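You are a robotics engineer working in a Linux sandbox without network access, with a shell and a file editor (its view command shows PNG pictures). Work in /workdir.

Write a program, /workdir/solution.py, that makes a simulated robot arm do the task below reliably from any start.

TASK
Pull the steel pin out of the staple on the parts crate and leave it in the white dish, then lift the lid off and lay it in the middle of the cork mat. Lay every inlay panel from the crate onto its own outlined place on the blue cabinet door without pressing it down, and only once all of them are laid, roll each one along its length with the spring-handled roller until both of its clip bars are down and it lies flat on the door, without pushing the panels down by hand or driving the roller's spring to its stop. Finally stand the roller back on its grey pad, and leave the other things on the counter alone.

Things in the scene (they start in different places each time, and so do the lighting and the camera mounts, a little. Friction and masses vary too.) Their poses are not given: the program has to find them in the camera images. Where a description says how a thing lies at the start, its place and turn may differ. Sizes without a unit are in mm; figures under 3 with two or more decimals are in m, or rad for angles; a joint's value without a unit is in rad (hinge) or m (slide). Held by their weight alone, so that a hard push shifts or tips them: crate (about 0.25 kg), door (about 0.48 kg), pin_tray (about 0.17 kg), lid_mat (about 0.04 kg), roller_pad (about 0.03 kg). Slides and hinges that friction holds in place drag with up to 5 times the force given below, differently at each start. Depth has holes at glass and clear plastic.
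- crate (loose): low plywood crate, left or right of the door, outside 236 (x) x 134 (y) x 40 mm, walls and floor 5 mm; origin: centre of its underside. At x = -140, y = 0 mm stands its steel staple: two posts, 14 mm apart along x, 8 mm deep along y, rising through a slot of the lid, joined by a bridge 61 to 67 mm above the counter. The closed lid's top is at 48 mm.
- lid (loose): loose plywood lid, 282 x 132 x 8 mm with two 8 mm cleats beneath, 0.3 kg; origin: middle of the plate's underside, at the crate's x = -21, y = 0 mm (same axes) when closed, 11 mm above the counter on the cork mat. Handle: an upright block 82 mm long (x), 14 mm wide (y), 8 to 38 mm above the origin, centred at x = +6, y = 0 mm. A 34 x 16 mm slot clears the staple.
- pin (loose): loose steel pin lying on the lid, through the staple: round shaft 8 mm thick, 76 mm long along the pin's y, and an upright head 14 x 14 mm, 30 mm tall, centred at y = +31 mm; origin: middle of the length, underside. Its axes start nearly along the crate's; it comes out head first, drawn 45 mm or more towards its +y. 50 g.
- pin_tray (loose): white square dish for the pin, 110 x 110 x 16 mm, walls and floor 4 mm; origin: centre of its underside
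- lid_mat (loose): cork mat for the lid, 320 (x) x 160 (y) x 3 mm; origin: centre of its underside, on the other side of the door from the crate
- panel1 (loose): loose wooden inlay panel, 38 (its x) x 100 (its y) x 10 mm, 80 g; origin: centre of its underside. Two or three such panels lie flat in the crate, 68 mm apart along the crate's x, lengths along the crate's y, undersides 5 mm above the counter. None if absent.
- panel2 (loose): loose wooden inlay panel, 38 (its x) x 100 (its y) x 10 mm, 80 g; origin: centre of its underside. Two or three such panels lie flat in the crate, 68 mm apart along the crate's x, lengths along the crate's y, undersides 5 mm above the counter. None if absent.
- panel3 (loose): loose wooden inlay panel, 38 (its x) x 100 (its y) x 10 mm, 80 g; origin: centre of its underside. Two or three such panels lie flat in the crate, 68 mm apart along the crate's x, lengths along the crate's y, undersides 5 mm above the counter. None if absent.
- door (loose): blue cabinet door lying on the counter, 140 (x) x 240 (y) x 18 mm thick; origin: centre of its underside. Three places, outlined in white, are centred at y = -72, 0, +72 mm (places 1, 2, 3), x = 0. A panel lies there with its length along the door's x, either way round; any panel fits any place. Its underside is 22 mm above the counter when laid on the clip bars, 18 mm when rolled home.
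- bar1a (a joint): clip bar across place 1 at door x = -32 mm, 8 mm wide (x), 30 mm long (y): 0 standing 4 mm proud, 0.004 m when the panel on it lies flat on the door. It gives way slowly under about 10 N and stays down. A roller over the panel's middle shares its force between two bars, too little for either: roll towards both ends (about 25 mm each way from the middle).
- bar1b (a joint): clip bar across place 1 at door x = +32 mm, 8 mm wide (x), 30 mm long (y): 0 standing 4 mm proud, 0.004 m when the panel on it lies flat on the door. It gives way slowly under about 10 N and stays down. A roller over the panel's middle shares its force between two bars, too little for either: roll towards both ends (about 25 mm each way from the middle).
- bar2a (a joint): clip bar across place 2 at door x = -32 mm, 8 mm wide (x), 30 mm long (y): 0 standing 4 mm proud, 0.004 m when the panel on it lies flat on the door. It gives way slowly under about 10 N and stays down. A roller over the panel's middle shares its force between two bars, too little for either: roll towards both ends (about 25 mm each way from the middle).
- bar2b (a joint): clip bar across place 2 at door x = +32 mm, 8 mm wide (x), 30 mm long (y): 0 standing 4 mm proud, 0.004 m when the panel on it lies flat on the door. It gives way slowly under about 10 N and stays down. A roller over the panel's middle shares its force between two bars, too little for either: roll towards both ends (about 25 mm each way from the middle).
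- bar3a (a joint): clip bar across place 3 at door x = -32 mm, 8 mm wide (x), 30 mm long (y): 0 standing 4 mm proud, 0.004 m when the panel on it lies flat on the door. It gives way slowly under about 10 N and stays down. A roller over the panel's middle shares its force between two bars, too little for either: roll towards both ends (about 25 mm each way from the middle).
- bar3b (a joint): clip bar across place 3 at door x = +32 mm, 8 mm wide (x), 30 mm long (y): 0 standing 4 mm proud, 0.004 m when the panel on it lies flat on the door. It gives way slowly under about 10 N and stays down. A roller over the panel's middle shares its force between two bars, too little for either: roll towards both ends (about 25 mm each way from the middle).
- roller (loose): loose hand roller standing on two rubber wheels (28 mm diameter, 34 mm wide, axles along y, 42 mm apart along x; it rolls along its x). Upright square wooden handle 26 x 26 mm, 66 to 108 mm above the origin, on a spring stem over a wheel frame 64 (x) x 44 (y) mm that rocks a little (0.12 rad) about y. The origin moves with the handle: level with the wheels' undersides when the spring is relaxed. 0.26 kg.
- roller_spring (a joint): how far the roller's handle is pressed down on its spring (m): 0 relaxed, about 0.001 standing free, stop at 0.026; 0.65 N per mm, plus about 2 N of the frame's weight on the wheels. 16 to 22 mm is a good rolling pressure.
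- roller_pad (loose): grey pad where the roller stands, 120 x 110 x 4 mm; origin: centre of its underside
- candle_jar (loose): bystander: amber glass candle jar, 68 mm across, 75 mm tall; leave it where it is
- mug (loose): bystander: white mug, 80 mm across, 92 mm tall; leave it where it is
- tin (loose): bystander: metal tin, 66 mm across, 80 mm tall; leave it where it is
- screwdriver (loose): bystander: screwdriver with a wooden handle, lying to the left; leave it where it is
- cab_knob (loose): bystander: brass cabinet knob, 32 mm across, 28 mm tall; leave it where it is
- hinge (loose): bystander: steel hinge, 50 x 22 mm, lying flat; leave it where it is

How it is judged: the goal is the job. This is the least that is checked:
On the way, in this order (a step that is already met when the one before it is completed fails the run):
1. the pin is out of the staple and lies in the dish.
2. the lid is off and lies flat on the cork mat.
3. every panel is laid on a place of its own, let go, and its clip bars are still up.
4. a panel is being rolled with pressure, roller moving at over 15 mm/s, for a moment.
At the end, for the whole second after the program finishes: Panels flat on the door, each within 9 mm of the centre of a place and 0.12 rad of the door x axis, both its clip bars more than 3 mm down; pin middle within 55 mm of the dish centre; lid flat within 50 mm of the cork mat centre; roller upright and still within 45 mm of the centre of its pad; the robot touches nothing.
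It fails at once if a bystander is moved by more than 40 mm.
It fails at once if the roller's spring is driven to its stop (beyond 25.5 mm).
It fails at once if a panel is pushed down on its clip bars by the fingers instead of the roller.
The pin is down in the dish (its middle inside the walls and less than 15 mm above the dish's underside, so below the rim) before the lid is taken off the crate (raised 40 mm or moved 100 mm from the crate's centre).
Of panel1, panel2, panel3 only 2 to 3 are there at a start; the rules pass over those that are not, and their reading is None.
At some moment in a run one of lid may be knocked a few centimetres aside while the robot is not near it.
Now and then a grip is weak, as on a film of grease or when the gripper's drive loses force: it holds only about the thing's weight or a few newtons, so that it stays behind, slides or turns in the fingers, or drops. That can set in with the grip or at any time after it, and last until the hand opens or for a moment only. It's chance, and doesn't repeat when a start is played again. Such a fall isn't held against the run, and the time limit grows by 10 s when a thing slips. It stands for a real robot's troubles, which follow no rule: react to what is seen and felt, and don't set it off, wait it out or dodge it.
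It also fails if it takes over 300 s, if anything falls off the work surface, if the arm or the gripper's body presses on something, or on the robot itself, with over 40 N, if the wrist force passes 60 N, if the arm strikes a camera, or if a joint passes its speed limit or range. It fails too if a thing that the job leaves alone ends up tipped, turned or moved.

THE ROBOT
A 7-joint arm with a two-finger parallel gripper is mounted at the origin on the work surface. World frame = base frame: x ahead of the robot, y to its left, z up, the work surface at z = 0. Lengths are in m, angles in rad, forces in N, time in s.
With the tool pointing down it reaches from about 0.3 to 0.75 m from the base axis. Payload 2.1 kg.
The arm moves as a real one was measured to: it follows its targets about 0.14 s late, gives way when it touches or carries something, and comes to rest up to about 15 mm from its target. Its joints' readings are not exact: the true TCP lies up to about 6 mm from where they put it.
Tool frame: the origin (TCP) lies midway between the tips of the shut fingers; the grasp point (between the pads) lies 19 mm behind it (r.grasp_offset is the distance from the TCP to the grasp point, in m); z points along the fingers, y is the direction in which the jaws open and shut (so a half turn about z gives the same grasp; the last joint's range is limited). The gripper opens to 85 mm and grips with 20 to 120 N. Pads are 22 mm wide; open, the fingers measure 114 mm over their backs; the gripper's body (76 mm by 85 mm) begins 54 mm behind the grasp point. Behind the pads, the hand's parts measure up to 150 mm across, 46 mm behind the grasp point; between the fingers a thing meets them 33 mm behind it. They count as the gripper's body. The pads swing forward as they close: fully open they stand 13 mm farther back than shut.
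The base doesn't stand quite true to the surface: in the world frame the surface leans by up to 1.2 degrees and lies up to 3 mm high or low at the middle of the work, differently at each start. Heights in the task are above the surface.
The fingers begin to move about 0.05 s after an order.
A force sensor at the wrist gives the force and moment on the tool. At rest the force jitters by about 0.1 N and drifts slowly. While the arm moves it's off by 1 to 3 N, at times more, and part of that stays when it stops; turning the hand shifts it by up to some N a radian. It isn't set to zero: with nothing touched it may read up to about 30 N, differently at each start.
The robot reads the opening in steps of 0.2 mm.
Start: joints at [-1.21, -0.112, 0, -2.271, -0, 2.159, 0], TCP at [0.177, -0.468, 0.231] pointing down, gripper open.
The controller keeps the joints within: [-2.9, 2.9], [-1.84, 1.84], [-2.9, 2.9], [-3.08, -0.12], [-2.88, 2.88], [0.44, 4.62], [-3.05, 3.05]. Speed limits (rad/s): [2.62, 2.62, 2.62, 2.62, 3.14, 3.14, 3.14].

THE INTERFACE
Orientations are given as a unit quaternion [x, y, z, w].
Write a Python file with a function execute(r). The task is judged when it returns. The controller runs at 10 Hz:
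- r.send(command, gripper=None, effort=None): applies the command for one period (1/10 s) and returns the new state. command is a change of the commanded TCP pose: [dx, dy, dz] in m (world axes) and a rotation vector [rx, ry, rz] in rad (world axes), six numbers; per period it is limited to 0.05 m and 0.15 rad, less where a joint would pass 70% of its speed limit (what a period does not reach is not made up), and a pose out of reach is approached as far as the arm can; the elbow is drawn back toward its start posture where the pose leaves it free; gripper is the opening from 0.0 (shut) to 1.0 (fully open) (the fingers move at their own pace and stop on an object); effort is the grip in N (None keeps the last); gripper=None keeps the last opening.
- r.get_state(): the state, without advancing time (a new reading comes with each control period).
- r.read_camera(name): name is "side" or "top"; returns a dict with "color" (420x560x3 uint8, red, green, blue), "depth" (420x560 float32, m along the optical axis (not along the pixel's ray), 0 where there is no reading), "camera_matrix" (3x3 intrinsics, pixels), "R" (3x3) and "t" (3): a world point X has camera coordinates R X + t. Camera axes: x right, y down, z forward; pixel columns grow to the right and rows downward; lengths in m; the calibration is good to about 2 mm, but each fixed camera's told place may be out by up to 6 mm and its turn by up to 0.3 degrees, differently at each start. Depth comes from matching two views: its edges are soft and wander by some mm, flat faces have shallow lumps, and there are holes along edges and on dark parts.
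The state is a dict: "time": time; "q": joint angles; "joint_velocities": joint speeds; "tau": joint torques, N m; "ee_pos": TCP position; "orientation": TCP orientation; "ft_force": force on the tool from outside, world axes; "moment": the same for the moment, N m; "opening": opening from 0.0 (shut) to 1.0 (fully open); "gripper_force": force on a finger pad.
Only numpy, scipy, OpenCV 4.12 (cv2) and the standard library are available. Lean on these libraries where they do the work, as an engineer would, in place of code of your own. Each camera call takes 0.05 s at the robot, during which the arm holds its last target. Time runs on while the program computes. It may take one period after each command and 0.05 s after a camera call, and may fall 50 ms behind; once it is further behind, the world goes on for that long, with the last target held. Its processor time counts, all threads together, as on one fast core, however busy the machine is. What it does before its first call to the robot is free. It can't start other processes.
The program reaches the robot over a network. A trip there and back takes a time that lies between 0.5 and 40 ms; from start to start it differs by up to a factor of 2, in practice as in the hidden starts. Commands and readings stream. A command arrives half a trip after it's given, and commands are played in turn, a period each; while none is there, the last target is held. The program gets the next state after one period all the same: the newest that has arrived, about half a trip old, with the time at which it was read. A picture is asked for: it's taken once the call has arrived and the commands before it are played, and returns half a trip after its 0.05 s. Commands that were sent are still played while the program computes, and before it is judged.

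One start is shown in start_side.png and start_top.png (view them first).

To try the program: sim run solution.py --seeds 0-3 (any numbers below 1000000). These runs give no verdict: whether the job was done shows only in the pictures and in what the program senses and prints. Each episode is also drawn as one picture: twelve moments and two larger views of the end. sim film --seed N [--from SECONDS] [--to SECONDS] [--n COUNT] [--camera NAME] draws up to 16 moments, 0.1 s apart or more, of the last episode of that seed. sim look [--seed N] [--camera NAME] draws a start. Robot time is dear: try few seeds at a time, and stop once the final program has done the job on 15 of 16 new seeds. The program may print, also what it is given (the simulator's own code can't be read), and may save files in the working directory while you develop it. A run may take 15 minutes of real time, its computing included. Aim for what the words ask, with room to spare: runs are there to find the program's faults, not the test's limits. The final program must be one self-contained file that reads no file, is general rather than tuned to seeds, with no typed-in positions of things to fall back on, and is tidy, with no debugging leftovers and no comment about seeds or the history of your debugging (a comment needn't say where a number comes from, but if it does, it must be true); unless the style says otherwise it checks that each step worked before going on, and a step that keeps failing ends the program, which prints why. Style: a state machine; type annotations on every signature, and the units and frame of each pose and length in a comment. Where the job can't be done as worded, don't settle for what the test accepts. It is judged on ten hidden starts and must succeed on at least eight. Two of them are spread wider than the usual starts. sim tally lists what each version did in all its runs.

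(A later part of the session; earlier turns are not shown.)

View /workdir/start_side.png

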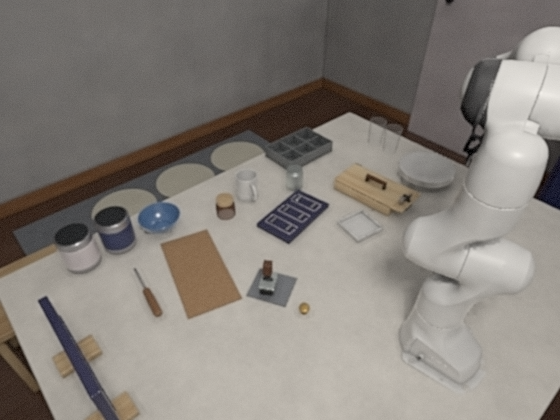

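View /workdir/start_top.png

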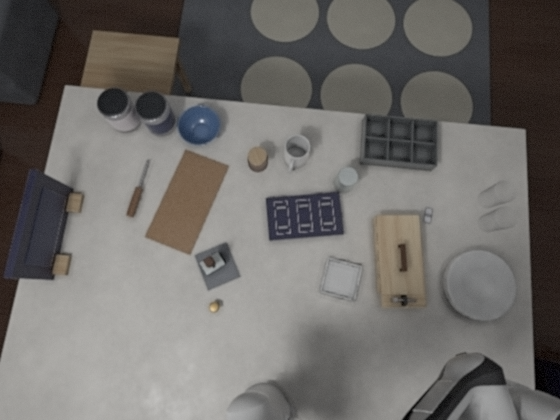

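```bash
cd /workdir; cat > ex1.py <<'E'
import numpy as np, pickle
from scipy.spatial.transform import Rotation as Ro
def ori(yaw,tilt=0,az=0):
    return Ro.from_rotvec(tilt*np.array([np.sin(az),-np.cos(az),0]))*Ro.from_euler('z',yaw)*Ro.from_euler('x',np.pi)
def execute(r):
    s=r.get_state(); C={'p':s['ee_pos'].copy(),'R':Ro.from_quat(s['orientation'])}
    log=[];ims={}
    def step(p,R,g=None,tag=''):
        d=np.r_[p-C['p'],(R*C['R'].inv()).as_rotvec()]
        s=r.send(d,g);C['p']=p.copy();C['R']=R;log.append((tag,p.copy(),R.as_quat(),s));return s
    def mv(p,R,g=None,v=.25,hold=8,tag=''):
        p=np.array(p,float);p0=C['p'].copy();R0=C['R'];rv=(R*R0.inv()).as_rotvec()
        n=int(max(np.linalg.norm(p-p0)/v,np.linalg.norm(rv)/.8)*15)+2
        for i in range(1,n+1):
            u=i/n;u=u*u*(3-2*u);s=step(p0+u*(p-p0),Ro.from_rotvec(rv*u)*R0,g,tag)
        for i in range(hold): s=step(p,R,g,tag+'h')
        print(tag,np.round((s['ee_pos']-p)*1e3,1),np.round((Ro.from_quat(s['orientation'])*R.inv()).as_rotvec(),4),np.round(s['ft_force'],1))
    def snap(n): ims[n]=(r.read_camera('top'),r.read_camera('side'),r.get_state())
    snap('bg')
    mv([.45,-.3,.2],ori(-.5),tag='a');mv([.45,-.3,.13],ori(-.5),tag='a2');snap('a_open')
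    mv([.45,-.3,.13],ori(-.5),0,tag='a3');snap('a_shut')
    mv([.45,-.3,.13],ori(-.5,.5,.5),0,tag='a4');snap('a_tilt')
    mv([.52,0,.15],ori(0),0,tag='b');mv([.52,0,.08],ori(0),0,tag='b2');snap('b_shut')
    mv([.52,0,.08],ori(0,.5,1.57),0,tag='b3');snap('b_tilt')
    mv([.52,0,.08],ori(1.57),1,tag='b4');snap('b_open')
    mv([.45,.3,.2],ori(1.57),1,tag='c');mv([.45,.3,.13],ori(1.57),1,tag='c2');snap('c_open')
    mv([.45,.3,.13],ori(1.57),0,tag='c3');snap('c_shut')
    mv([.35,-.1,.15],ori(0),0,tag='d');mv([.35,-.1,.04],ori(0),0,tag='d2');snap('d_shut')
    for ax in range(3):
        p=C['p'].copy()
        for sg in (1,-1):
            for i in range(25): p[ax]+=sg*.0006; step(p,C['R'],tag=f'ramp{ax}')
    p=C['p'].copy();f0=r.get_state()['ft_force'][2]
    for i in range(120):
        p[2]-=.001;s=step(p,C['R'],tag='touch')
        if s['ft_force'][2]-f0>20:break
    for i in range(8): step(p,C['R'],tag='touch')
    for i in range(25): p[2]+=.001;step(p,C['R'],tag='touch')
    pickle.dump((log,ims),open('/workdir/data/ex1.pkl','wb'))
E
sim run ex1.py --seeds 0
cat > v2.py <<'E'
import pickle,numpy as np,cv2
log,ims=pickle.load(open('data/ex1.pkl','rb'))
np.set_printoptions(suppress=True,linewidth=200,precision=1)
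for tag,p,q,s in log:
    if tag in('b','bh','b2','b2h','touch','a3','a3h') or tag.startswith('ramp'): print(tag,round(s['time'],2),p*1e3,(s['ee_pos']-p)*1e3,s['ft_force'],round(s['opening']*85,1),round(s['gripper_force'],1))
T=[]
for n,(a,b,s) in ims.items():
    if n=='bg':continue
    row=[]
    for f in(a,b):
        x=f['camera_matrix']@(f['R']@s['ee_pos']+f['t']);u,v=x[:2]/x[2]
        M=np.array([[4,0,200-4*u],[0,4,200-4*v]]);im=cv2.warpAffine(f['color'][...,::-1].copy(),M,(400,400),flags=cv2.INTER_CUBIC)
        cv2.circle(im,(200,200),2,(0,0,255),-1);cv2.putText(im,n,(5,20),0,.6,(0,255,0));row.append(im)
    T.append(np.hstack(row))
T.append(T[0]*0)
cv2.imwrite('a.png',np.vstack([np.hstack(T[i:i+2]) for i in range(0,10,2)]))
E
python3 v2.py
```

View /workdir/a.png

```text
seed 0: ran (54.55 s)
  peaks (forces smoothed over 0.04 s; joint_speed as a share of its limit): {'wrist_N': 23.86, 'joint_speed': 0.37}
  printed:
    a [-4.2  5.4 -1.3] [ 0.0059 -0.0009 -0.0161] [ -0.1   6.6 -12. ]
    a2 [ 0.3  3.  -4.6] [ 0.0149  0.0034 -0.0099] [ -0.4   6.7 -12. ]
    a3 [-0.2  2.3 -4.9] [ 0.0107  0.0062 -0.0096] [ -0.2   6.5 -11.8]
    a4 [ 4.1 -3.3 -8.7] [-0.0039  0.0207 -0.0027] [  0.1   6.8 -12. ]
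    b [-3.6  0.8 -1.4] [ 0.0105 -0.0084  0.0041] [ -2.3   4.6 -12. ]
    b2 [-2.   0.4 -5.2] [0.0104 0.0107 0.0093] [ -2.2   4.3 -11.8]
    b3 [-4.5 -1.7 -2.8] [-0.0272  0.0079 -0.0031] [ -2.5   4.4 -10.4]
    b4 [ 5.7  1.7 -7.5] [ 0.0086  0.0136 -0.016 ] [ -0.6  -3.3 -11.9]
    c [ 2.2 -4.8 -4.6] [-0.0065 -0.0109  0.0151] [ -0.3  -3.2 -12. ]
    c2 [ 1.  -2.4 -5.3] [-0.004   0.0105  0.0135] [ -0.3  -3.2 -11.9]
    c3 [ 1.6 -3.2 -5.6] [-0.0088  0.0074  0.0138] [ -0.6  -3.4 -12. ]
    d [ 6.9 -0.2 -5.8] [0.0035 0.0088 0.0165] [ -2.4   4.6 -12.1]
    d2 [-2.8  2.9 -1.7] [-0.0055  0.0068 -0.0027] [ -2.3   4.6 -12. ]
seed 0 drawn, picture: /workdir/pics/film_9_0.png
1 run
a3 4.66 [ 450. -300.  130.] [ 0.2  2.9 -4.7] [ -0.2   6.5 -12. ] 81.5 0.0
a3 4.76 [ 450. -300.  130.] [ 0.2  2.8 -4.7] [ -0.3   6.6 -12. ] 68.3 0.0
a3h 4.86 [ 450. -300.  130.] [ 0.1  2.7 -4.7] [ -0.3   6.5 -12. ] 53.8 0.0
a3h 4.96 [ 450. -300.  130.] [ 0.   2.7 -4.7] [ -0.3   6.7 -12. ] 38.6 0.0
a3h 5.06 [ 450. -300.  130.] [-0.   2.6 -4.8] [ -0.3   6.6 -12.1] 22.8 0.0
a3h 5.16 [ 450. -300.  130.] [-0.   2.5 -4.8] [ -0.5   6.5 -12.2] 7.2 0.0
a3h 5.26 [ 450. -300.  130.] [-0.1  2.5 -4.8] [ -0.3   6.5 -11.9] 0.0 0.0
a3h 5.36 [ 450. -300.  130.] [-0.1  2.4 -4.8] [ -0.3   6.6 -11.8] 0.0 0.0
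a3h 5.46 [ 450. -300.  130.] [-0.2  2.3 -4.8] [ -0.4   6.4 -11.9] 0.0 0.0
a3h 5.56 [ 450. -300.  130.] [-0.2  2.3 -4.9] [ -0.2   6.5 -11.8] 0.0 0.0
b 7.83 [ 450.5 -297.8  130.1] [ 3.6 -5.5 -8.9] [  0.1   6.8 -12.1] 0.0 0.0
b 7.92 [ 452.  -291.6  130.6] [  2.6 -11.1  -9.1] [ -0.2   7.  -11.6] 0.0 0.0
b 8.03 [ 454.3 -281.8  131.2] [  1.8 -17.7  -9.3] [ -0.3   6.2 -12.8] 0.0 0.0
b 8.12 [ 457.3 -268.8  132.1] [  1.4 -23.3  -9.3] [ -1.3   6.  -11.6] 0.0 0.0
b 8.22 [ 460.9 -253.1  133.1] [  0.6 -28.1  -9.5] [ -1.2   6.4 -11.3] 0.0 0.0
b 8.32 [ 465.1 -235.2  134.3] [  0.2 -31.7  -9.9] [ -0.6   3.8 -11.4] 0.0 0.0
b 8.43 [ 469.7 -215.5  135.6] [  0.6 -33.6  -9.9] [ -1.1   5.2 -11.2] 0.0 0.0
b 8.53 [ 474.6 -194.4  137. ] [  1.1 -34.2  -9.7] [ -1.    7.6 -13. ] 0.0 0.0
b 8.62 [ 479.8 -172.4  138.5] [  1.2 -34.1  -9.3] [ -0.8   3.5 -13.3] 0.0 0.0
b 8.72 [ 485. -150.  140.] [  0.9 -33.6  -8.8] [  0.5   5.9 -10.8] 0.0 0.0
b 8.82 [ 490.2 -127.6  141.5] [  0.6 -33.1  -8.3] [ -1.2   6.1 -14.4] 0.0 0.0
b 8.93 [ 495.4 -105.6  143. ] [  0.9 -32.7  -7.9] [ -2.5   5.  -11. ] 0.0 0.0
b 9.03 [500.3 -84.5 144.4] [ -0.5 -30.7  -8.8] [ -1.3   5.  -10.4] 0.0 0.0
b 9.12 [504.9 -64.8 145.7] [ -3.4 -27.6 -10. ] [ -1.3   5.  -11.2] 0.0 0.0
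b 9.22 [509.1 -46.9 146.9] [ -5.8 -24.4  -9.8] [ -2.4   5.2 -13.9] 0.0 0.0
b 9.32 [512.7 -31.2 147.9] [ -7.4 -21.2  -7.6] [ -1.    5.4 -12.4] 0.0 0.0
b 9.43 [515.7 -18.2 148.8] [ -8.5 -17.8  -4.2] [ -1.7   5.8 -10.3] 0.0 0.0
b 9.53 [518.   -8.4 149.4] [ -8.9 -13.9  -1. ] [ -2.3   5.6 -12.3] 0.0 0.0
b 9.62 [519.5  -2.2 149.9] [-8.4 -9.   1. ] [ -0.5   5.  -11.2] 0.0 0.0
b 9.72 [520.   0. 150.] [-6.9 -2.8  1.5] [ -2.5   5.1 -12.7] 0.0 0.0
bh 9.82 [520.   0. 150.] [-5.2  2.3  1. ] [ -1.7   5.3 -12. ] 0.0 0.0
bh 9.93 [520.   0. 150.] [-4.2  3.6 -0. ] [ -2.2   4.9 -12.2] 0.0 0.0
bh 10.03 [520.   0. 150.] [-3.8  2.5 -0.9] [ -2.5   5.1 -12.8] 0.0 0.0
bh 10.12 [520.   0. 150.] [-3.7  1.2 -1.3] [ -2.2   4.8 -12.3] 0.0 0.0
bh 10.22 [520.   0. 150.] [-3.7  0.6 -1.4] [ -2.5   4.7 -11.9] 0.0 0.0
bh 10.32 [520.   0. 150.] [-3.7  0.5 -1.4] [ -2.2   4.5 -11.9] 0.0 0.0
bh 10.43 [520.   0. 150.] [-3.6  0.7 -1.3] [ -2.1   4.5 -11.9] 0.0 0.0
bh 10.53 [520.   0. 150.] [-3.6  0.8 -1.4] [ -2.3   4.6 -12. ] 0.0 0.0
b2 10.62 [520.    0.  144.8] [-3.6  0.8  3.7] [ -2.2   4.5 -11.7] 0.0 0.0
b2 10.72 [520.    0.  131.9] [-4.1  0.8 15.2] [ -2.    4.2 -11.1] 0.0 0.0
b2 10.82 [520.   0. 115.] [-3.9  0.8 26.9] [ -2.7   3.4 -11.3] 0.0 0.0
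b2 10.93 [520.    0.   98.1] [-2.   0.5 32.9] [ -1.6   3.3 -11.5] 0.0 0.0
b2 11.03 [520.    0.   85.2] [-1.   0.3 29.6] [ -1.7   3.3 -10.9] 0.0 0.0
b2 11.12 [520.   0.  80.] [-1.1  0.4 17.1] [ -3.2   3.9 -12.3] 0.0 0.0
b2h 11.22 [520.   0.  80.] [-1.6  0.7  3.3] [ -2.2   5.  -12.9] 0.0 0.0
b2h 11.32 [520.   0.  80.] [-2.3  0.9 -3.8] [ -3.1   4.1 -12.8] 0.0 0.0
b2h 11.43 [520.   0.  80.] [-2.4  0.9 -5. ] [ -2.3   4.1 -12. ] 0.0 0.0
b2h 11.53 [520.   0.  80.] [-2.1  1.  -5. ] [ -2.4   4.5 -12.1] 0.0 0.0
b2h 11.62 [520.   0.  80.] [-2.  1. -5.] [ -2.5   4.5 -11.7] 0.0 0.0
b2h 11.72 [520.   0.  80.] [-2.   0.8 -5.1] [ -2.3   4.4 -11.7] 0.0 0.0
b2h 11.82 [520.   0.  80.] [-2.   0.6 -5.2] [ -2.4   4.5 -11.7] 0.0 0.0
b2h 11.93 [520.   0.  80.] [-2.   0.4 -5.2] [ -2.2   4.3 -11.8] 0.0 0.0
ramp0 29.53 [ 350.6 -100.    40. ] [-3.4  2.8 -1.7] [ -2.4   4.7 -12.1] 0.0 0.0
ramp0 29.63 [ 351.2 -100.    40. ] [-3.9  2.9 -1.7] [ -2.5   4.6 -12.4] 0.0 0.0
ramp0 29.73 [ 351.8 -100.    40. ] [-4.   3.  -1.5] [ -2.4   4.7 -12.1] 0.0 0.0
ramp0 29.83 [ 352.4 -100.    40. ] [-4.   3.  -1.2] [ -2.2   4.9 -12.1] 0.0 0.0
ramp0 29.93 [ 353. -100.   40.] [-3.9  3.  -0.9] [ -2.3   4.9 -12. ] 0.0 0.0
ramp0 30.03 [ 353.6 -100.    40. ] [-3.9  3.  -0.6] [ -2.3   4.4 -12.1] 0.0 0.0
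ramp0 30.13 [ 354.2 -100.    40. ] [-3.9  3.1 -0.3] [ -2.6   4.6 -11.8] 0.0 0.0
ramp0 30.23 [ 354.8 -100.    40. ] [-3.9  3.1  0. ] [ -2.3   4.6 -12.2] 0.0 0.0
ramp0 30.33 [ 355.4 -100.    40. ] [-3.9  3.1  0.3] [ -2.4   4.6 -11.9] 0.0 0.0
ramp0 30.43 [ 356. -100.   40.] [-3.9  3.1  0.6] [ -2.2   4.1 -12.2] 0.0 0.0
ramp0 30.53 [ 356.6 -100.    40. ] [-3.9  3.1  0.9] [ -2.2   4.4 -11.8] 0.0 0.0
ramp0 30.63 [ 357.2 -100.    40. ] [-3.8  3.1  1.2] [ -2.6   4.4 -12.2] 0.0 0.0
ramp0 30.73 [ 357.8 -100.    40. ] [-3.8  3.1  1.5] [ -2.6   4.8 -11.8] 0.0 0.0
ramp0 30.83 [ 358.4 -100.    40. ] [-3.8  3.1  1.7] [ -2.    4.8 -12. ] 0.0 0.0
ramp0 30.93 [ 359. -100.   40.] [-3.8  3.1  2. ] [ -2.4   4.5 -11.7] 0.0 0.0
ramp0 31.03 [ 359.6 -100.    40. ] [-3.8  3.1  2.1] [ -2.5   4.5 -12.1] 0.0 0.0
ramp0 31.13 [ 360.2 -100.    40. ] [-3.8  3.   2.1] [ -2.4   4.4 -11.9] 0.0 0.0
ramp0 31.23 [ 360.8 -100.    40. ] [-3.8  3.   2. ] [ -2.    4.9 -12.1] 0.0 0.0
ramp0 31.33 [ 361.4 -100.    40. ] [-3.8  3.   2. ] [ -2.3   4.7 -11.8] 0.0 0.0
ramp0 31.43 [ 362. -100.   40.] [-3.7  2.9  2. ] [ -2.4   4.3 -11.9] 0.0 0.0
ramp0 31.53 [ 362.6 -100.    40. ] [-3.7  2.9  1.9] [ -2.1   4.7 -11.8] 0.0 0.0
ramp0 31.63 [ 363.2 -100.    40. ] [-3.7  2.9  1.9] [ -2.4   4.8 -11.9] 0.0 0.0
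ramp0 31.73 [ 363.8 -100.    40. ] [-3.6  2.8  1.9] [ -2.3   4.9 -11.7] 0.0 0.0
ramp0 31.83 [ 364.4 -100.    40. ] [-3.6  2.8  1.9] [ -2.3   4.9 -12. ] 0.0 0.0
ramp0 31.93 [ 365. -100.   40.] [-3.5  2.8  1.9] [ -2.4   4.5 -12.2] 0.0 0.0
ramp0 32.03 [ 364.4 -100.    40. ] [-2.4  2.7  1.8] [ -2.2   4.8 -11.8] 0.0 0.0
ramp0 32.13 [ 363.8 -100.    40. ] [-1.6  2.7  1.7] [ -2.3   4.7 -11.9] 0.0 0.0
ramp0 32.23 [ 363.2 -100.    40. ] [-1.1  2.6  1.6] [ -2.3   4.7 -12.1] 0.0 0.0
ramp0 32.33 [ 362.6 -100.    40. ] [-0.6  2.5  1.6] [ -2.3   4.6 -12. ] 0.0 0.0
ramp0 32.43 [ 362. -100.   40.] [-0.1  2.3  1.6] [ -2.3   4.6 -12. ] 0.0 0.0
ramp0 32.53 [ 361.4 -100.    40. ] [0.4 2.2 1.6] [ -2.3   4.7 -12.1] 0.0 0.0
ramp0 32.63 [ 360.8 -100.    40. ] [0.9 2.1 1.6] [ -2.1   4.4 -12. ] 0.0 0.0
ramp0 32.73 [ 360.2 -100.    40. ] [1.4 1.9 1.5] [ -2.3   4.6 -11.9] 0.0 0.0
ramp0 32.83 [ 359.6 -100.    40. ] [1.9 1.8 1.5] [ -2.4   4.5 -11.9] 0.0 0.0
ramp0 32.93 [ 359. -100.   40.] [2.3 1.6 1.5] [ -2.4   4.4 -11.8] 0.0 0.0
ramp0 33.03 [ 358.4 -100.    40. ] [2.8 1.5 1.5] [ -2.5   4.6 -11.8] 0.0 0.0
ramp0 33.13 [ 357.8 -100.    40. ] [3.3 1.4 1.4] [ -2.2   4.7 -12. ] 0.0 0.0
ramp0 33.23 [ 357.2 -100.    40. ] [3.8 1.2 1.4] [ -2.1   4.7 -11.7] 0.0 0.0
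ramp0 33.33 [ 356.6 -100.    40. ] [4.3 1.1 1.4] [ -2.3   4.7 -11.9] 0.0 0.0
ramp0 33.43 [ 356. -100.   40.] [4.7 1.  1.4] [ -2.2   4.6 -11.6] 0.0 0.0
ramp0 33.53 [ 355.4 -100.    40. ] [5.2 0.8 1.3] [ -2.3   4.6 -11.7] 0.0 0.0
ramp0 33.63 [ 354.8 -100.    40. ] [5.3 0.8 1.1] [ -1.9   4.8 -12. ] 0.0 0.0
ramp0 33.73 [ 354.2 -100.    40. ] [5.3 0.8 0.8] [ -2.3   4.8 -12. ] 0.0 0.0
ramp0 33.83 [ 353.6 -100.    40. ] [5.3 0.8 0.5] [ -1.8   4.6 -11.9] 0.0 0.0
ramp0 33.93 [ 353. -100.   40.] [5.2 0.8 0.2] [ -2.2   4.4 -11.8] 0.0 0.0
ramp0 34.03 [ 352.4 -100.    40. ] [ 5.2  0.8 -0.1] [ -2.3   4.4 -11.6] 0.0 0.0
ramp0 34.13 [ 351.8 -100.    40. ] [ 5.2  0.8 -0.4] [ -2.3   4.4 -12. ] 0.0 0.0
ramp0 34.23 [ 351.2 -100.    40. ] [ 5.2  0.8 -0.7] [ -2.2   4.4 -12. ] 0.0 0.0
ramp0 34.33 [ 350.6 -100.    40. ] [ 5.2  0.8 -0.9] [ -2.1   4.7 -12.2] 0.0 0.0
ramp0 34.43 [ 350. -100.   40.] [ 5.2  0.8 -1.2] [ -2.3   4.6 -11.9] 0.0 0.0
ramp1 34.53 [350.  -99.4  40. ] [ 4.6  0.2 -1.5] [ -2.4   4.7 -11.8] 0.0 0.0
ramp1 34.63 [350.  -98.8  40. ] [ 4.3 -0.1 -1.7] [ -2.3   4.7 -11.8] 0.0 0.0
ramp1 34.73 [350.  -98.2  40. ] [ 4.2 -0.3 -1.8] [ -2.1   4.5 -11.7] 0.0 0.0
ramp1 34.83 [350.  -97.6  40. ] [ 4.2 -0.3 -1.9] [ -2.    4.9 -11.6] 0.0 0.0
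ramp1 34.93 [350. -97.  40.] [ 4.2 -0.4 -1.9] [ -2.2   4.7 -12.1] 0.0 0.0
ramp1 35.03 [350.  -96.4  40. ] [ 4.2 -0.5 -2. ] [ -2.1   4.6 -12.2] 0.0 0.0
ramp1 35.13 [350.  -95.8  40. ] [ 4.1 -0.6 -2.1] [ -1.9   4.3 -11.9] 0.0 0.0
ramp1 35.23 [350.  -95.2  40. ] [ 4.1 -0.7 -2.2] [ -2.1   4.5 -11.8] 0.0 0.0
ramp1 35.33 [350.  -94.6  40. ] [ 4.1 -0.7 -2.2] [ -2.3   4.5 -11.8] 0.0 0.0
ramp1 35.43 [350. -94.  40.] [ 4.  -0.8 -2.3] [ -2.3   4.1 -12. ] 0.0 0.0
ramp1 35.53 [350.  -93.4  40. ] [ 4.  -0.9 -2.4] [ -2.3   4.2 -11.8] 0.0 0.0
ramp1 35.63 [350.  -92.8  40. ] [ 4.  -1.  -2.5] [ -2.2   4.4 -12.1] 0.0 0.0
ramp1 35.73 [350.  -92.2  40. ] [ 4.  -1.1 -2.5] [ -2.3   4.5 -11.8] 0.0 0.0
ramp1 35.83 [350.  -91.6  40. ] [ 3.9 -1.2 -2.6] [ -2.4   4.7 -11.9] 0.0 0.0
ramp1 35.93 [350. -91.  40.] [ 3.9 -1.4 -2.7] [ -2.6   4.5 -11.7] 0.0 0.0
ramp1 36.03 [350.  -90.4  40. ] [ 3.9 -1.5 -2.8] [ -2.4   4.5 -11.5] 0.0 0.0
ramp1 36.13 [350.  -89.8  40. ] [ 3.8 -1.6 -2.8] [ -2.5   4.3 -11.7] 0.0 0.0
ramp1 36.23 [350.  -89.2  40. ] [ 3.8 -1.7 -2.9] [ -2.4   4.4 -12.1] 0.0 0.0
ramp1 36.33 [350.  -88.6  40. ] [ 3.8 -1.8 -3. ] [ -2.3   4.4 -11.9] 0.0 0.0
ramp1 36.43 [350. -88.  40.] [ 3.7 -2.  -3.1] [ -2.4   4.4 -12. ] 0.0 0.0
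ramp1 36.53 [350.  -87.4  40. ] [ 3.7 -2.1 -3.1] [ -1.9   4.3 -11.9] 0.0 0.0
ramp1 36.63 [350.  -86.8  40. ] [ 3.7 -2.3 -3.2] [ -2.3   4.5 -11.8] 0.0 0.0
ramp1 36.73 [350.  -86.2  40. ] [ 3.6 -2.4 -3.3] [ -2.5   4.6 -11.9] 0.0 0.0
ramp1 36.83 [350.  -85.6  40. ] [ 3.6 -2.5 -3.3] [ -2.4   4.4 -11.7] 0.0 0.0
ramp1 36.93 [350. -85.  40.] [ 3.5 -2.7 -3.4] [ -2.2   4.9 -12.1] 0.0 0.0
ramp1 37.03 [350.  -85.6  40. ] [ 3.5 -1.7 -3.5] [ -2.1   4.3 -12.1] 0.0 0.0
ramp1 37.13 [350.  -86.2  40. ] [ 3.5 -1.  -3.5] [ -2.2   4.4 -12. ] 0.0 0.0
ramp1 37.23 [350.  -86.8  40. ] [ 3.5 -0.4 -3.5] [ -2.3   4.5 -11.8] 0.0 0.0
ramp1 37.33 [350.  -87.4  40. ] [ 3.5  0.2 -3.5] [ -2.3   4.5 -11.9] 0.0 0.0
ramp1 37.43 [350. -88.  40.] [ 3.5  0.8 -3.5] [ -2.2   4.4 -11.8] 0.0 0.0
ramp1 37.53 [350.  -88.6  40. ] [ 3.5  1.4 -3.5] [ -2.3   4.4 -11.9] 0.0 0.0
ramp1 37.63 [350.  -89.2  40. ] [ 3.5  1.9 -3.5] [ -2.2   4.3 -11.9] 0.0 0.0
ramp1 37.73 [350.  -89.8  40. ] [ 3.4  2.3 -3.5] [ -2.3   4.4 -11.8] 0.0 0.0
ramp1 37.83 [350.  -90.4  40. ] [ 3.3  2.5 -3.5] [ -2.4   4.5 -11.7] 0.0 0.0
ramp1 37.93 [350. -91.  40.] [ 3.2  2.7 -3.5] [ -2.5   4.4 -11.7] 0.0 0.0
ramp1 38.03 [350.  -91.6  40. ] [ 3.1  2.8 -3.5] [ -2.6   4.7 -11.9] 0.0 0.0
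ramp1 38.13 [350.  -92.2  40. ] [ 3.   3.  -3.5] [ -2.6   4.5 -11.9] 0.0 0.0
ramp1 38.23 [350.  -92.8  40. ] [ 2.9  3.2 -3.5] [ -2.2   4.2 -11.8] 0.0 0.0
ramp1 38.33 [350.  -93.4  40. ] [ 2.8  3.4 -3.5] [ -2.    4.5 -11.9] 0.0 0.0
ramp1 38.43 [350. -94.  40.] [ 2.7  3.6 -3.5] [ -2.1   4.2 -11.7] 0.0 0.0
ramp1 38.53 [350.  -94.6  40. ] [ 2.6  3.8 -3.5] [ -2.2   4.6 -11.6] 0.0 0.0
ramp1 38.63 [350.  -95.2  40. ] [ 2.5  4.  -3.5] [ -2.5   4.7 -12.1] 0.0 0.0
ramp1 38.73 [350.  -95.8  40. ] [ 2.4  4.2 -3.5] [ -2.2   4.9 -11.9] 0.0 0.0
ramp1 38.83 [350.  -96.4  40. ] [ 2.3  4.4 -3.5] [ -2.4   4.8 -11.8] 0.0 0.0
ramp1 38.93 [350. -97.  40.] [ 2.2  4.6 -3.5] [ -2.1   4.7 -12. ] 0.0 0.0
ramp1 39.03 [350.  -97.6  40. ] [ 2.   4.7 -3.5] [ -2.1   4.6 -12.2] 0.0 0.0
ramp1 39.13 [350.  -98.2  40. ] [ 1.9  4.8 -3.5] [ -2.4   4.9 -12. ] 0.0 0.0
ramp1 39.23 [350.  -98.8  40. ] [ 1.8  5.  -3.5] [ -2.6   5.1 -12.1] 0.0 0.0
ramp1 39.33 [350.  -99.4  40. ] [ 1.7  5.1 -3.5] [ -2.4   5.  -11.7] 0.0 0.0
ramp1 39.43 [ 350. -100.   40.] [ 1.5  5.2 -3.5] [ -2.3   4.7 -11.8] 0.0 0.0
ramp2 39.53 [ 350.  -100.    40.6] [ 1.4  4.8 -4.1] [ -2.3   4.8 -12. ] 0.0 0.0
ramp2 39.63 [ 350.  -100.    41.2] [ 1.3  4.5 -4.7] [ -2.    4.9 -11.8] 0.0 0.0
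ramp2 39.73 [ 350.  -100.    41.8] [ 1.3  4.3 -5.3] [ -2.2   4.8 -11.7] 0.0 0.0
ramp2 39.83 [ 350.  -100.    42.4] [ 1.3  4.3 -5.9] [ -2.1   4.9 -11.8] 0.0 0.0
ramp2 39.93 [ 350. -100.   43.] [ 1.3  4.3 -6.5] [ -2.2   4.9 -11.6] 0.0 0.0
ramp2 40.03 [ 350.  -100.    43.6] [ 1.3  4.3 -7.1] [ -2.3   5.  -11.9] 0.0 0.0
ramp2 40.13 [ 350.  -100.    44.2] [ 1.3  4.3 -7.7] [ -2.2   4.9 -12. ] 0.0 0.0
ramp2 40.23 [ 350.  -100.    44.8] [ 1.3  4.2 -8.3] [ -2.2   4.8 -11.9] 0.0 0.0
ramp2 40.33 [ 350.  -100.    45.4] [ 1.3  4.1 -8.8] [ -2.1   4.8 -12. ] 0.0 0.0
ramp2 40.43 [ 350. -100.   46.] [ 1.5  4.  -9.2] [ -2.3   4.8 -11.9] 0.0 0.0
ramp2 40.53 [ 350.  -100.    46.6] [ 1.8  3.9 -9.3] [ -2.    4.7 -11.6] 0.0 0.0
ramp2 40.63 [ 350.  -100.    47.2] [ 2.2  3.7 -9.4] [ -2.3   4.7 -11.7] 0.0 0.0
ramp2 40.73 [ 350.  -100.    47.8] [ 2.6  3.6 -9.4] [ -2.3   4.6 -11.7] 0.0 0.0
ramp2 40.83 [ 350.  -100.    48.4] [ 2.7  3.5 -9.4] [ -2.5   4.8 -12. ] 0.0 0.0
ramp2 40.93 [ 350. -100.   49.] [ 2.7  3.5 -9.4] [ -2.4   4.9 -11.9] 0.0 0.0
ramp2 41.03 [ 350.  -100.    49.6] [ 2.8  3.4 -9.4] [ -2.5   4.8 -11.9] 0.0 0.0
ramp2 41.13 [ 350.  -100.    50.2] [ 2.8  3.4 -9.4] [ -2.5   4.8 -11.8] 0.0 0.0
ramp2 41.23 [ 350.  -100.    50.8] [ 2.8  3.3 -9.4] [ -2.3   4.5 -12. ] 0.0 0.0
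ramp2 41.33 [ 350.  -100.    51.4] [ 2.8  3.3 -9.4] [ -2.2   4.8 -11.9] 0.0 0.0
ramp2 41.43 [ 350. -100.   52.] [ 2.8  3.3 -9.4] [ -2.    4.8 -12.4] 0.0 0.0
ramp2 41.53 [ 350.  -100.    52.6] [ 2.8  3.2 -9.4] [ -2.3   4.6 -11.9] 0.0 0.0
ramp2 41.63 [ 350.  -100.    53.2] [ 2.8  3.2 -9.4] [ -2.3   4.8 -12.2] 0.0 0.0
ramp2 41.73 [ 350.  -100.    53.8] [ 2.8  3.1 -9.4] [ -2.4   4.8 -12. ] 0.0 0.0
ramp2 41.83 [ 350.  -100.    54.4] [ 2.8  3.1 -9.4] [ -2.5   4.5 -12.1] 0.0 0.0
ramp2 41.93 [ 350. -100.   55.] [ 2.8  3.1 -9.4] [ -2.1   4.5 -11.8] 0.0 0.0
ramp2 42.03 [ 350.  -100.    54.4] [ 2.8  3.  -8.2] [ -2.2   4.5 -12.1] 0.0 0.0
ramp2 42.13 [ 350.  -100.    53.8] [ 3.   3.  -7.3] [ -2.1   4.5 -12.1] 0.0 0.0
ramp2 42.23 [ 350.  -100.    53.2] [ 3.   2.9 -6.7] [ -2.2   4.6 -12. ] 0.0 0.0
ramp2 42.33 [ 350.  -100.    52.6] [ 3.   2.9 -6.1] [ -2.3   4.4 -12.1] 0.0 0.0
ramp2 42.43 [ 350. -100.   52.] [ 3.   2.9 -5.5] [ -2.2   4.6 -12.1] 0.0 0.0
ramp2 42.53 [ 350.  -100.    51.4] [ 2.9  2.8 -4.9] [ -2.3   4.6 -12.2] 0.0 0.0
ramp2 42.63 [ 350.  -100.    50.8] [ 2.9  2.8 -4.3] [ -2.2   4.5 -12. ] 0.0 0.0
ramp2 42.73 [ 350.  -100.    50.2] [ 2.9  2.8 -3.7] [ -2.3   4.6 -12.1] 0.0 0.0
ramp2 42.83 [ 350.  -100.    49.6] [ 2.9  2.8 -3.1] [ -2.1   4.5 -12.1] 0.0 0.0
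ramp2 42.93 [ 350. -100.   49.] [ 2.9  2.7 -2.5] [ -2.3   4.7 -12.1] 0.0 0.0
ramp2 43.03 [ 350.  -100.    48.4] [ 2.9  2.7 -1.9] [ -2.3   4.6 -11.9] 0.0 0.0
ramp2 43.13 [ 350.  -100.    47.8] [ 2.9  2.7 -1.3] [ -2.2   4.6 -12. ] 0.0 0.0
ramp2 43.23 [ 350.  -100.    47.2] [ 2.9  2.7 -0.7] [ -2.3   4.7 -12. ] 0.0 0.0
ramp2 43.33 [ 350.  -100.    46.6] [ 2.9  2.7 -0.1] [ -2.1   4.6 -12. ] 0.0 0.0
ramp2 43.43 [ 350. -100.   46.] [2.9 2.6 0.5] [ -2.1   4.7 -12.1] 0.0 0.0
ramp2 43.53 [ 350.  -100.    45.4] [2.9 2.6 1.1] [ -2.2   4.6 -12. ] 0.0 0.0
ramp2 43.63 [ 350.  -100.    44.8] [2.9 2.6 1.7] [ -2.2   4.6 -12.1] 0.0 0.0
ramp2 43.73 [ 350.  -100.    44.2] [2.9 2.6 2.3] [ -2.3   4.8 -12. ] 0.0 0.0
ramp2 43.83 [ 350.  -100.    43.6] [2.8 2.6 2.9] [ -2.2   4.7 -11.9] 0.0 0.0
ramp2 43.93 [ 350. -100.   43.] [2.6 2.6 3.4] [ -2.2   4.6 -12.1] 0.0 0.0
ramp2 44.03 [ 350.  -100.    42.4] [2.3 2.6 3.8] [ -2.2   4.4 -11.8] 0.0 0.0
ramp2 44.13 [ 350.  -100.    41.8] [2.2 2.7 4.2] [ -2.2   4.6 -12. ] 0.0 0.0
ramp2 44.23 [ 350.  -100.    41.2] [2.1 2.7 4.3] [ -2.    4.6 -11.9] 0.0 0.0
ramp2 44.33 [ 350.  -100.    40.6] [2.1 2.7 4.3] [ -2.8   4.6 -12.2] 0.0 0.0
ramp2 44.43 [ 350. -100.   40.] [2.  2.7 4.3] [ -2.4   5.1 -12. ] 0.0 0.0
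touch 44.53 [ 350. -100.   39.] [2.  2.6 4.6] [ -2.1   4.8 -11.8] 0.0 0.0
touch 44.63 [ 350. -100.   38.] [2.  2.6 4.8] [ -2.    4.1 -12. ] 0.0 0.0
touch 44.73 [ 350. -100.   37.] [2.  2.6 4.9] [ -2.3   4.5 -12.2] 0.0 0.0
touch 44.83 [ 350. -100.   36.] [2.  2.6 4.9] [ -2.4   4.8 -12. ] 0.0 0.0
touch 44.93 [ 350. -100.   35.] [1.9 2.6 4.9] [ -2.    5.  -12.2] 0.0 0.0
touch 45.03 [ 350. -100.   34.] [1.9 2.6 4.8] [ -2.1   4.7 -11.3] 0.0 0.0
touch 45.13 [ 350. -100.   33.] [1.8 2.6 4.8] [ -2.7   4.3 -11.6] 0.0 0.0
touch 45.23 [ 350. -100.   32.] [1.7 2.6 4.8] [ -2.6   4.3 -11.8] 0.0 0.0
touch 45.33 [ 350. -100.   31.] [1.7 2.6 4.8] [ -2.1   4.8 -12. ] 0.0 0.0
touch 45.43 [ 350. -100.   30.] [1.6 2.6 4.8] [ -2.5   4.3 -12. ] 0.0 0.0
touch 45.53 [ 350. -100.   29.] [1.6 2.6 4.8] [ -2.5   4.4 -12. ] 0.0 0.0
touch 45.63 [ 350. -100.   28.] [1.5 2.6 4.8] [ -2.2   4.8 -11.9] 0.0 0.0
touch 45.73 [ 350. -100.   27.] [1.4 2.6 4.7] [ -2.4   4.8 -11.7] 0.0 0.0
touch 45.83 [ 350. -100.   26.] [1.4 2.6 4.7] [ -2.1   4.4 -11.8] 0.0 0.0
touch 45.93 [ 350. -100.   25.] [1.3 2.6 4.7] [ -2.5   4.9 -11.9] 0.0 0.0
touch 46.03 [ 350. -100.   24.] [1.2 2.6 4.7] [ -2.2   4.5 -12.1] 0.0 0.0
touch 46.13 [ 350. -100.   23.] [1.1 2.5 4.7] [ -2.4   4.7 -11.7] 0.0 0.0
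touch 46.23 [ 350. -100.   22.] [1.  2.5 4.7] [ -2.4   4.5 -11.6] 0.0 0.0
touch 46.33 [ 350. -100.   21.] [1.  2.5 4.7] [ -2.4   4.6 -12.3] 0.0 0.0
touch 46.43 [ 350. -100.   20.] [0.9 2.5 4.7] [ -2.1   5.  -12.3] 0.0 0.0
touch 46.53 [ 350. -100.   19.] [0.8 2.6 4.7] [ -2.4   4.7 -11.9] 0.0 0.0
touch 46.63 [ 350. -100.   18.] [0.7 2.6 4.7] [ -2.    4.6 -11.7] 0.0 0.0
touch 46.73 [ 350. -100.   17.] [0.6 2.6 4.7] [ -2.8   4.8 -11.6] 0.0 0.0
touch 46.83 [ 350. -100.   16.] [0.5 2.6 4.7] [ -2.5   4.7 -11.7] 0.0 0.0
touch 46.93 [ 350. -100.   15.] [0.4 2.6 4.7] [ -2.2   5.  -11.8] 0.0 0.0
touch 47.03 [ 350. -100.   14.] [0.2 2.6 4.7] [ -2.4   4.7 -11.9] 0.0 0.0
touch 47.13 [ 350. -100.   13.] [0.1 2.6 4.7] [ -2.4   4.7 -11.7] 0.0 0.0
touch 47.23 [ 350. -100.   12.] [0.  2.7 4.7] [ -2.2   4.9 -12. ] 0.0 0.0
touch 47.33 [ 350. -100.   11.] [-0.1  2.7  4.7] [ -2.1   4.7 -11.7] 0.0 0.0
touch 47.43 [ 350. -100.   10.] [-0.2  2.7  4.7] [ -2.1   4.7 -11.8] 0.0 0.0
touch 47.53 [ 350. -100.    9.] [-0.4  2.7  4.7] [ -2.2   4.3 -12.2] 0.0 0.0
touch 47.63 [ 350. -100.    8.] [-0.5  2.7  4.7] [ -2.5   4.6 -12.1] 0.0 0.0
touch 47.73 [ 350. -100.    7.] [-0.6  2.8  4.7] [ -2.4   4.7 -11.9] 0.0 0.0
touch 47.83 [ 350. -100.    6.] [-0.8  2.8  4.7] [ -2.1   4.9 -12. ] 0.0 0.0
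touch 47.93 [ 350. -100.    5.] [-0.9  2.8  4.7] [ -1.7   4.9 -11.7] 0.0 0.0
touch 48.03 [ 350. -100.    4.] [-1.   2.8  4.7] [ -1.9   4.8 -11.5] 0.0 0.0
touch 48.13 [ 350. -100.    3.] [-1.2  2.9  4.7] [ -2.3   4.5 -11.9] 0.0 0.0
touch 48.23 [ 350. -100.    2.] [-1.3  2.9  4.7] [ -2.5   4.3 -12. ] 0.0 0.0
touch 48.33 [ 350. -100.    1.] [-1.5  2.9  4.8] [ -2.1   4.5 -11.6] 0.0 0.0
touch 48.43 [ 350. -100.   -0.] [-1.6  3.   4.8] [ -2.    4.6 -12.1] 0.0 0.0
touch 48.53 [ 350. -100.   -1.] [-1.8  3.   4.8] [ -2.7   4.5 -11.7] 0.0 0.0
touch 48.63 [ 350. -100.   -2.] [-1.9  3.   4.9] [-6.5  5.7  0.4] 0.0 6.4
touch 48.73 [ 350. -100.   -3.] [-1.9  3.   5.9] [-6.2  5.9 -1.2] 0.0 5.5
touch 48.83 [ 350. -100.   -4.] [-1.9  3.   6.9] [-6.2  5.9 -1.6] 0.0 5.2
touch 48.93 [ 350. -100.   -5.] [-1.9  3.   7.9] [-6.   5.9 -1.7] 0.0 5.0
touch 49.03 [ 350. -100.   -6.] [-1.9  3.   8.9] [-6.1  5.9 -1.8] 0.0 5.0
touch 49.13 [ 350. -100.   -7.] [-1.8  3.   9.9] [-6.2  5.9 -1.7] 0.0 5.0
touch 49.23 [ 350. -100.   -8.] [-1.8  3.  10.9] [-6.3  6.  -1.8] 0.0 5.0
touch 49.33 [ 350. -100.   -9.] [-1.8  3.  11.9] [-6.6  6.1 -1.6] 0.0 5.1
touch 49.43 [ 350. -100.  -10.] [-1.8  3.  12.9] [-7.3  6.1 -0.2] 0.0 5.8
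touch 49.53 [ 350. -100.  -11.] [-1.8  3.  13.9] [-7.7  6.3  1.1] 0.0 6.4
touch 49.63 [ 350. -100.  -12.] [-1.8  3.  14.9] [-8.2  6.5  2.2] 0.0 7.0
touch 49.73 [ 350. -100.  -13.] [-1.8  3.  15.9] [-8.6  6.7  3.5] 0.0 7.6
touch 49.83 [ 350. -100.  -14.] [-1.8  3.  16.9] [-9.4  6.8  5.8] 0.0 8.8
touch 49.93 [ 350. -100.  -15.] [-1.8  3.  17.9] [-10.3   7.1   8.1] 0.0 10.0
touch 50.03 [ 350. -100.  -15.] [-1.8  3.  17.9] [-10.9   7.2  10.1] 0.0 10.9
touch 50.13 [ 350. -100.  -15.] [-1.8  3.  17.9] [-10.8   7.3  10.1] 0.0 11.0
touch 50.23 [ 350. -100.  -15.] [-1.8  3.  17.9] [-10.9   7.2  10.3] 0.0 11.0
touch 50.33 [ 350. -100.  -15.] [-1.8  3.  17.9] [-10.9   7.2  10.3] 0.0 11.0
touch 50.43 [ 350. -100.  -15.] [-1.8  3.  17.9] [-11.1   7.2  10.1] 0.0 11.0
touch 50.53 [ 350. -100.  -15.] [-1.8  3.  17.9] [-10.9   7.3  10.1] 0.0 11.0
touch 50.63 [ 350. -100.  -15.] [-1.8  3.  17.9] [-10.8   7.2  10.3] 0.0 11.0
touch 50.73 [ 350. -100.  -15.] [-1.8  3.  17.9] [-11.    7.2  10.3] 0.0 11.0
touch 50.83 [ 350. -100.  -14.] [-1.8  3.  16.9] [-10.9   7.2  10.2] 0.0 11.0
touch 50.93 [ 350. -100.  -13.] [-1.8  3.  15.9] [-11.    7.2  10.2] 0.0 11.0
touch 51.03 [ 350. -100.  -12.] [-1.8  3.  14.9] [-11.    7.3  10.4] 0.0 11.0
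touch 51.13 [ 350. -100.  -11.] [-1.8  3.  13.9] [-11.    7.2  10.2] 0.0 11.0
touch 51.23 [ 350. -100.  -10.] [-1.8  3.  12.9] [-11.    7.3  10.3] 0.0 11.0
touch 51.33 [ 350. -100.   -9.] [-1.8  3.  11.9] [-10.8   7.2  10.3] 0.0 11.0
touch 51.43 [ 350. -100.   -8.] [-1.8  3.  10.9] [-10.9   7.2  10.2] 0.0 11.0
touch 51.53 [ 350. -100.   -7.] [-1.8  3.   9.9] [-10.9   7.2   9.8] 0.0 10.8
touch 51.63 [ 350. -100.   -6.] [-1.8  3.   8.9] [-10.7   7.3   9. ] 0.0 10.4
touch 51.73 [ 350. -100.   -5.] [-1.8  3.   7.9] [-10.5   7.1   8.1] 0.0 10.0
touch 51.83 [ 350. -100.   -4.] [-1.8  3.   6.9] [-10.4   7.    7.3] 0.0 9.5
touch 51.93 [ 350. -100.   -3.] [-1.8  3.   5.9] [-10.1   6.9   6.3] 0.0 9.1
touch 52.03 [ 350. -100.   -2.] [-1.8  3.   4.9] [-9.6  6.9  5.1] 0.0 8.5
touch 52.13 [ 350. -100.   -1.] [-1.8  3.   3.9] [-9.1  6.7  4. ] 0.0 7.9
touch 52.23 [ 350. -100.   -0.] [-1.8  3.   2.9] [-8.6  6.5  2.8] 0.0 7.3
touch 52.33 [ 350. -100.    1.] [-1.8  3.   1.9] [-8.1  6.4  1.5] 0.0 6.7
touch 52.43 [ 350. -100.    2.] [-1.8  3.   0.9] [-7.6  6.2  0.3] 0.0 6.0
touch 52.53 [ 350. -100.    3.] [-1.8  3.  -0.1] [-7.1  6.  -1. ] 0.0 5.4
touch 52.63 [ 350. -100.    4.] [-1.8  3.  -1. ] [-6.5  5.9 -2.2] 0.0 4.8
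touch 52.73 [ 350. -100.    5.] [-1.8  3.  -2. ] [-5.9  5.6 -3.5] 0.0 4.2
touch 52.83 [ 350. -100.    6.] [-1.8  3.  -3. ] [-5.4  5.5 -4.8] 0.0 3.6
touch 52.93 [ 350. -100.    7.] [-1.8  3.  -4. ] [-4.9  5.4 -5.9] 0.0 3.0
touch 53.03 [ 350. -100.    8.] [-1.8  3.  -5. ] [-4.4  5.2 -7.1] 0.0 2.4
touch 53.13 [ 350. -100.    9.] [-1.9  3.  -6. ] [-3.8  5.  -8.3] 0.0 1.8
touch 53.23 [ 350. -100.   10.] [-1.8  3.  -7. ] [-3.4  5.  -9.5] 0.0 1.2
```

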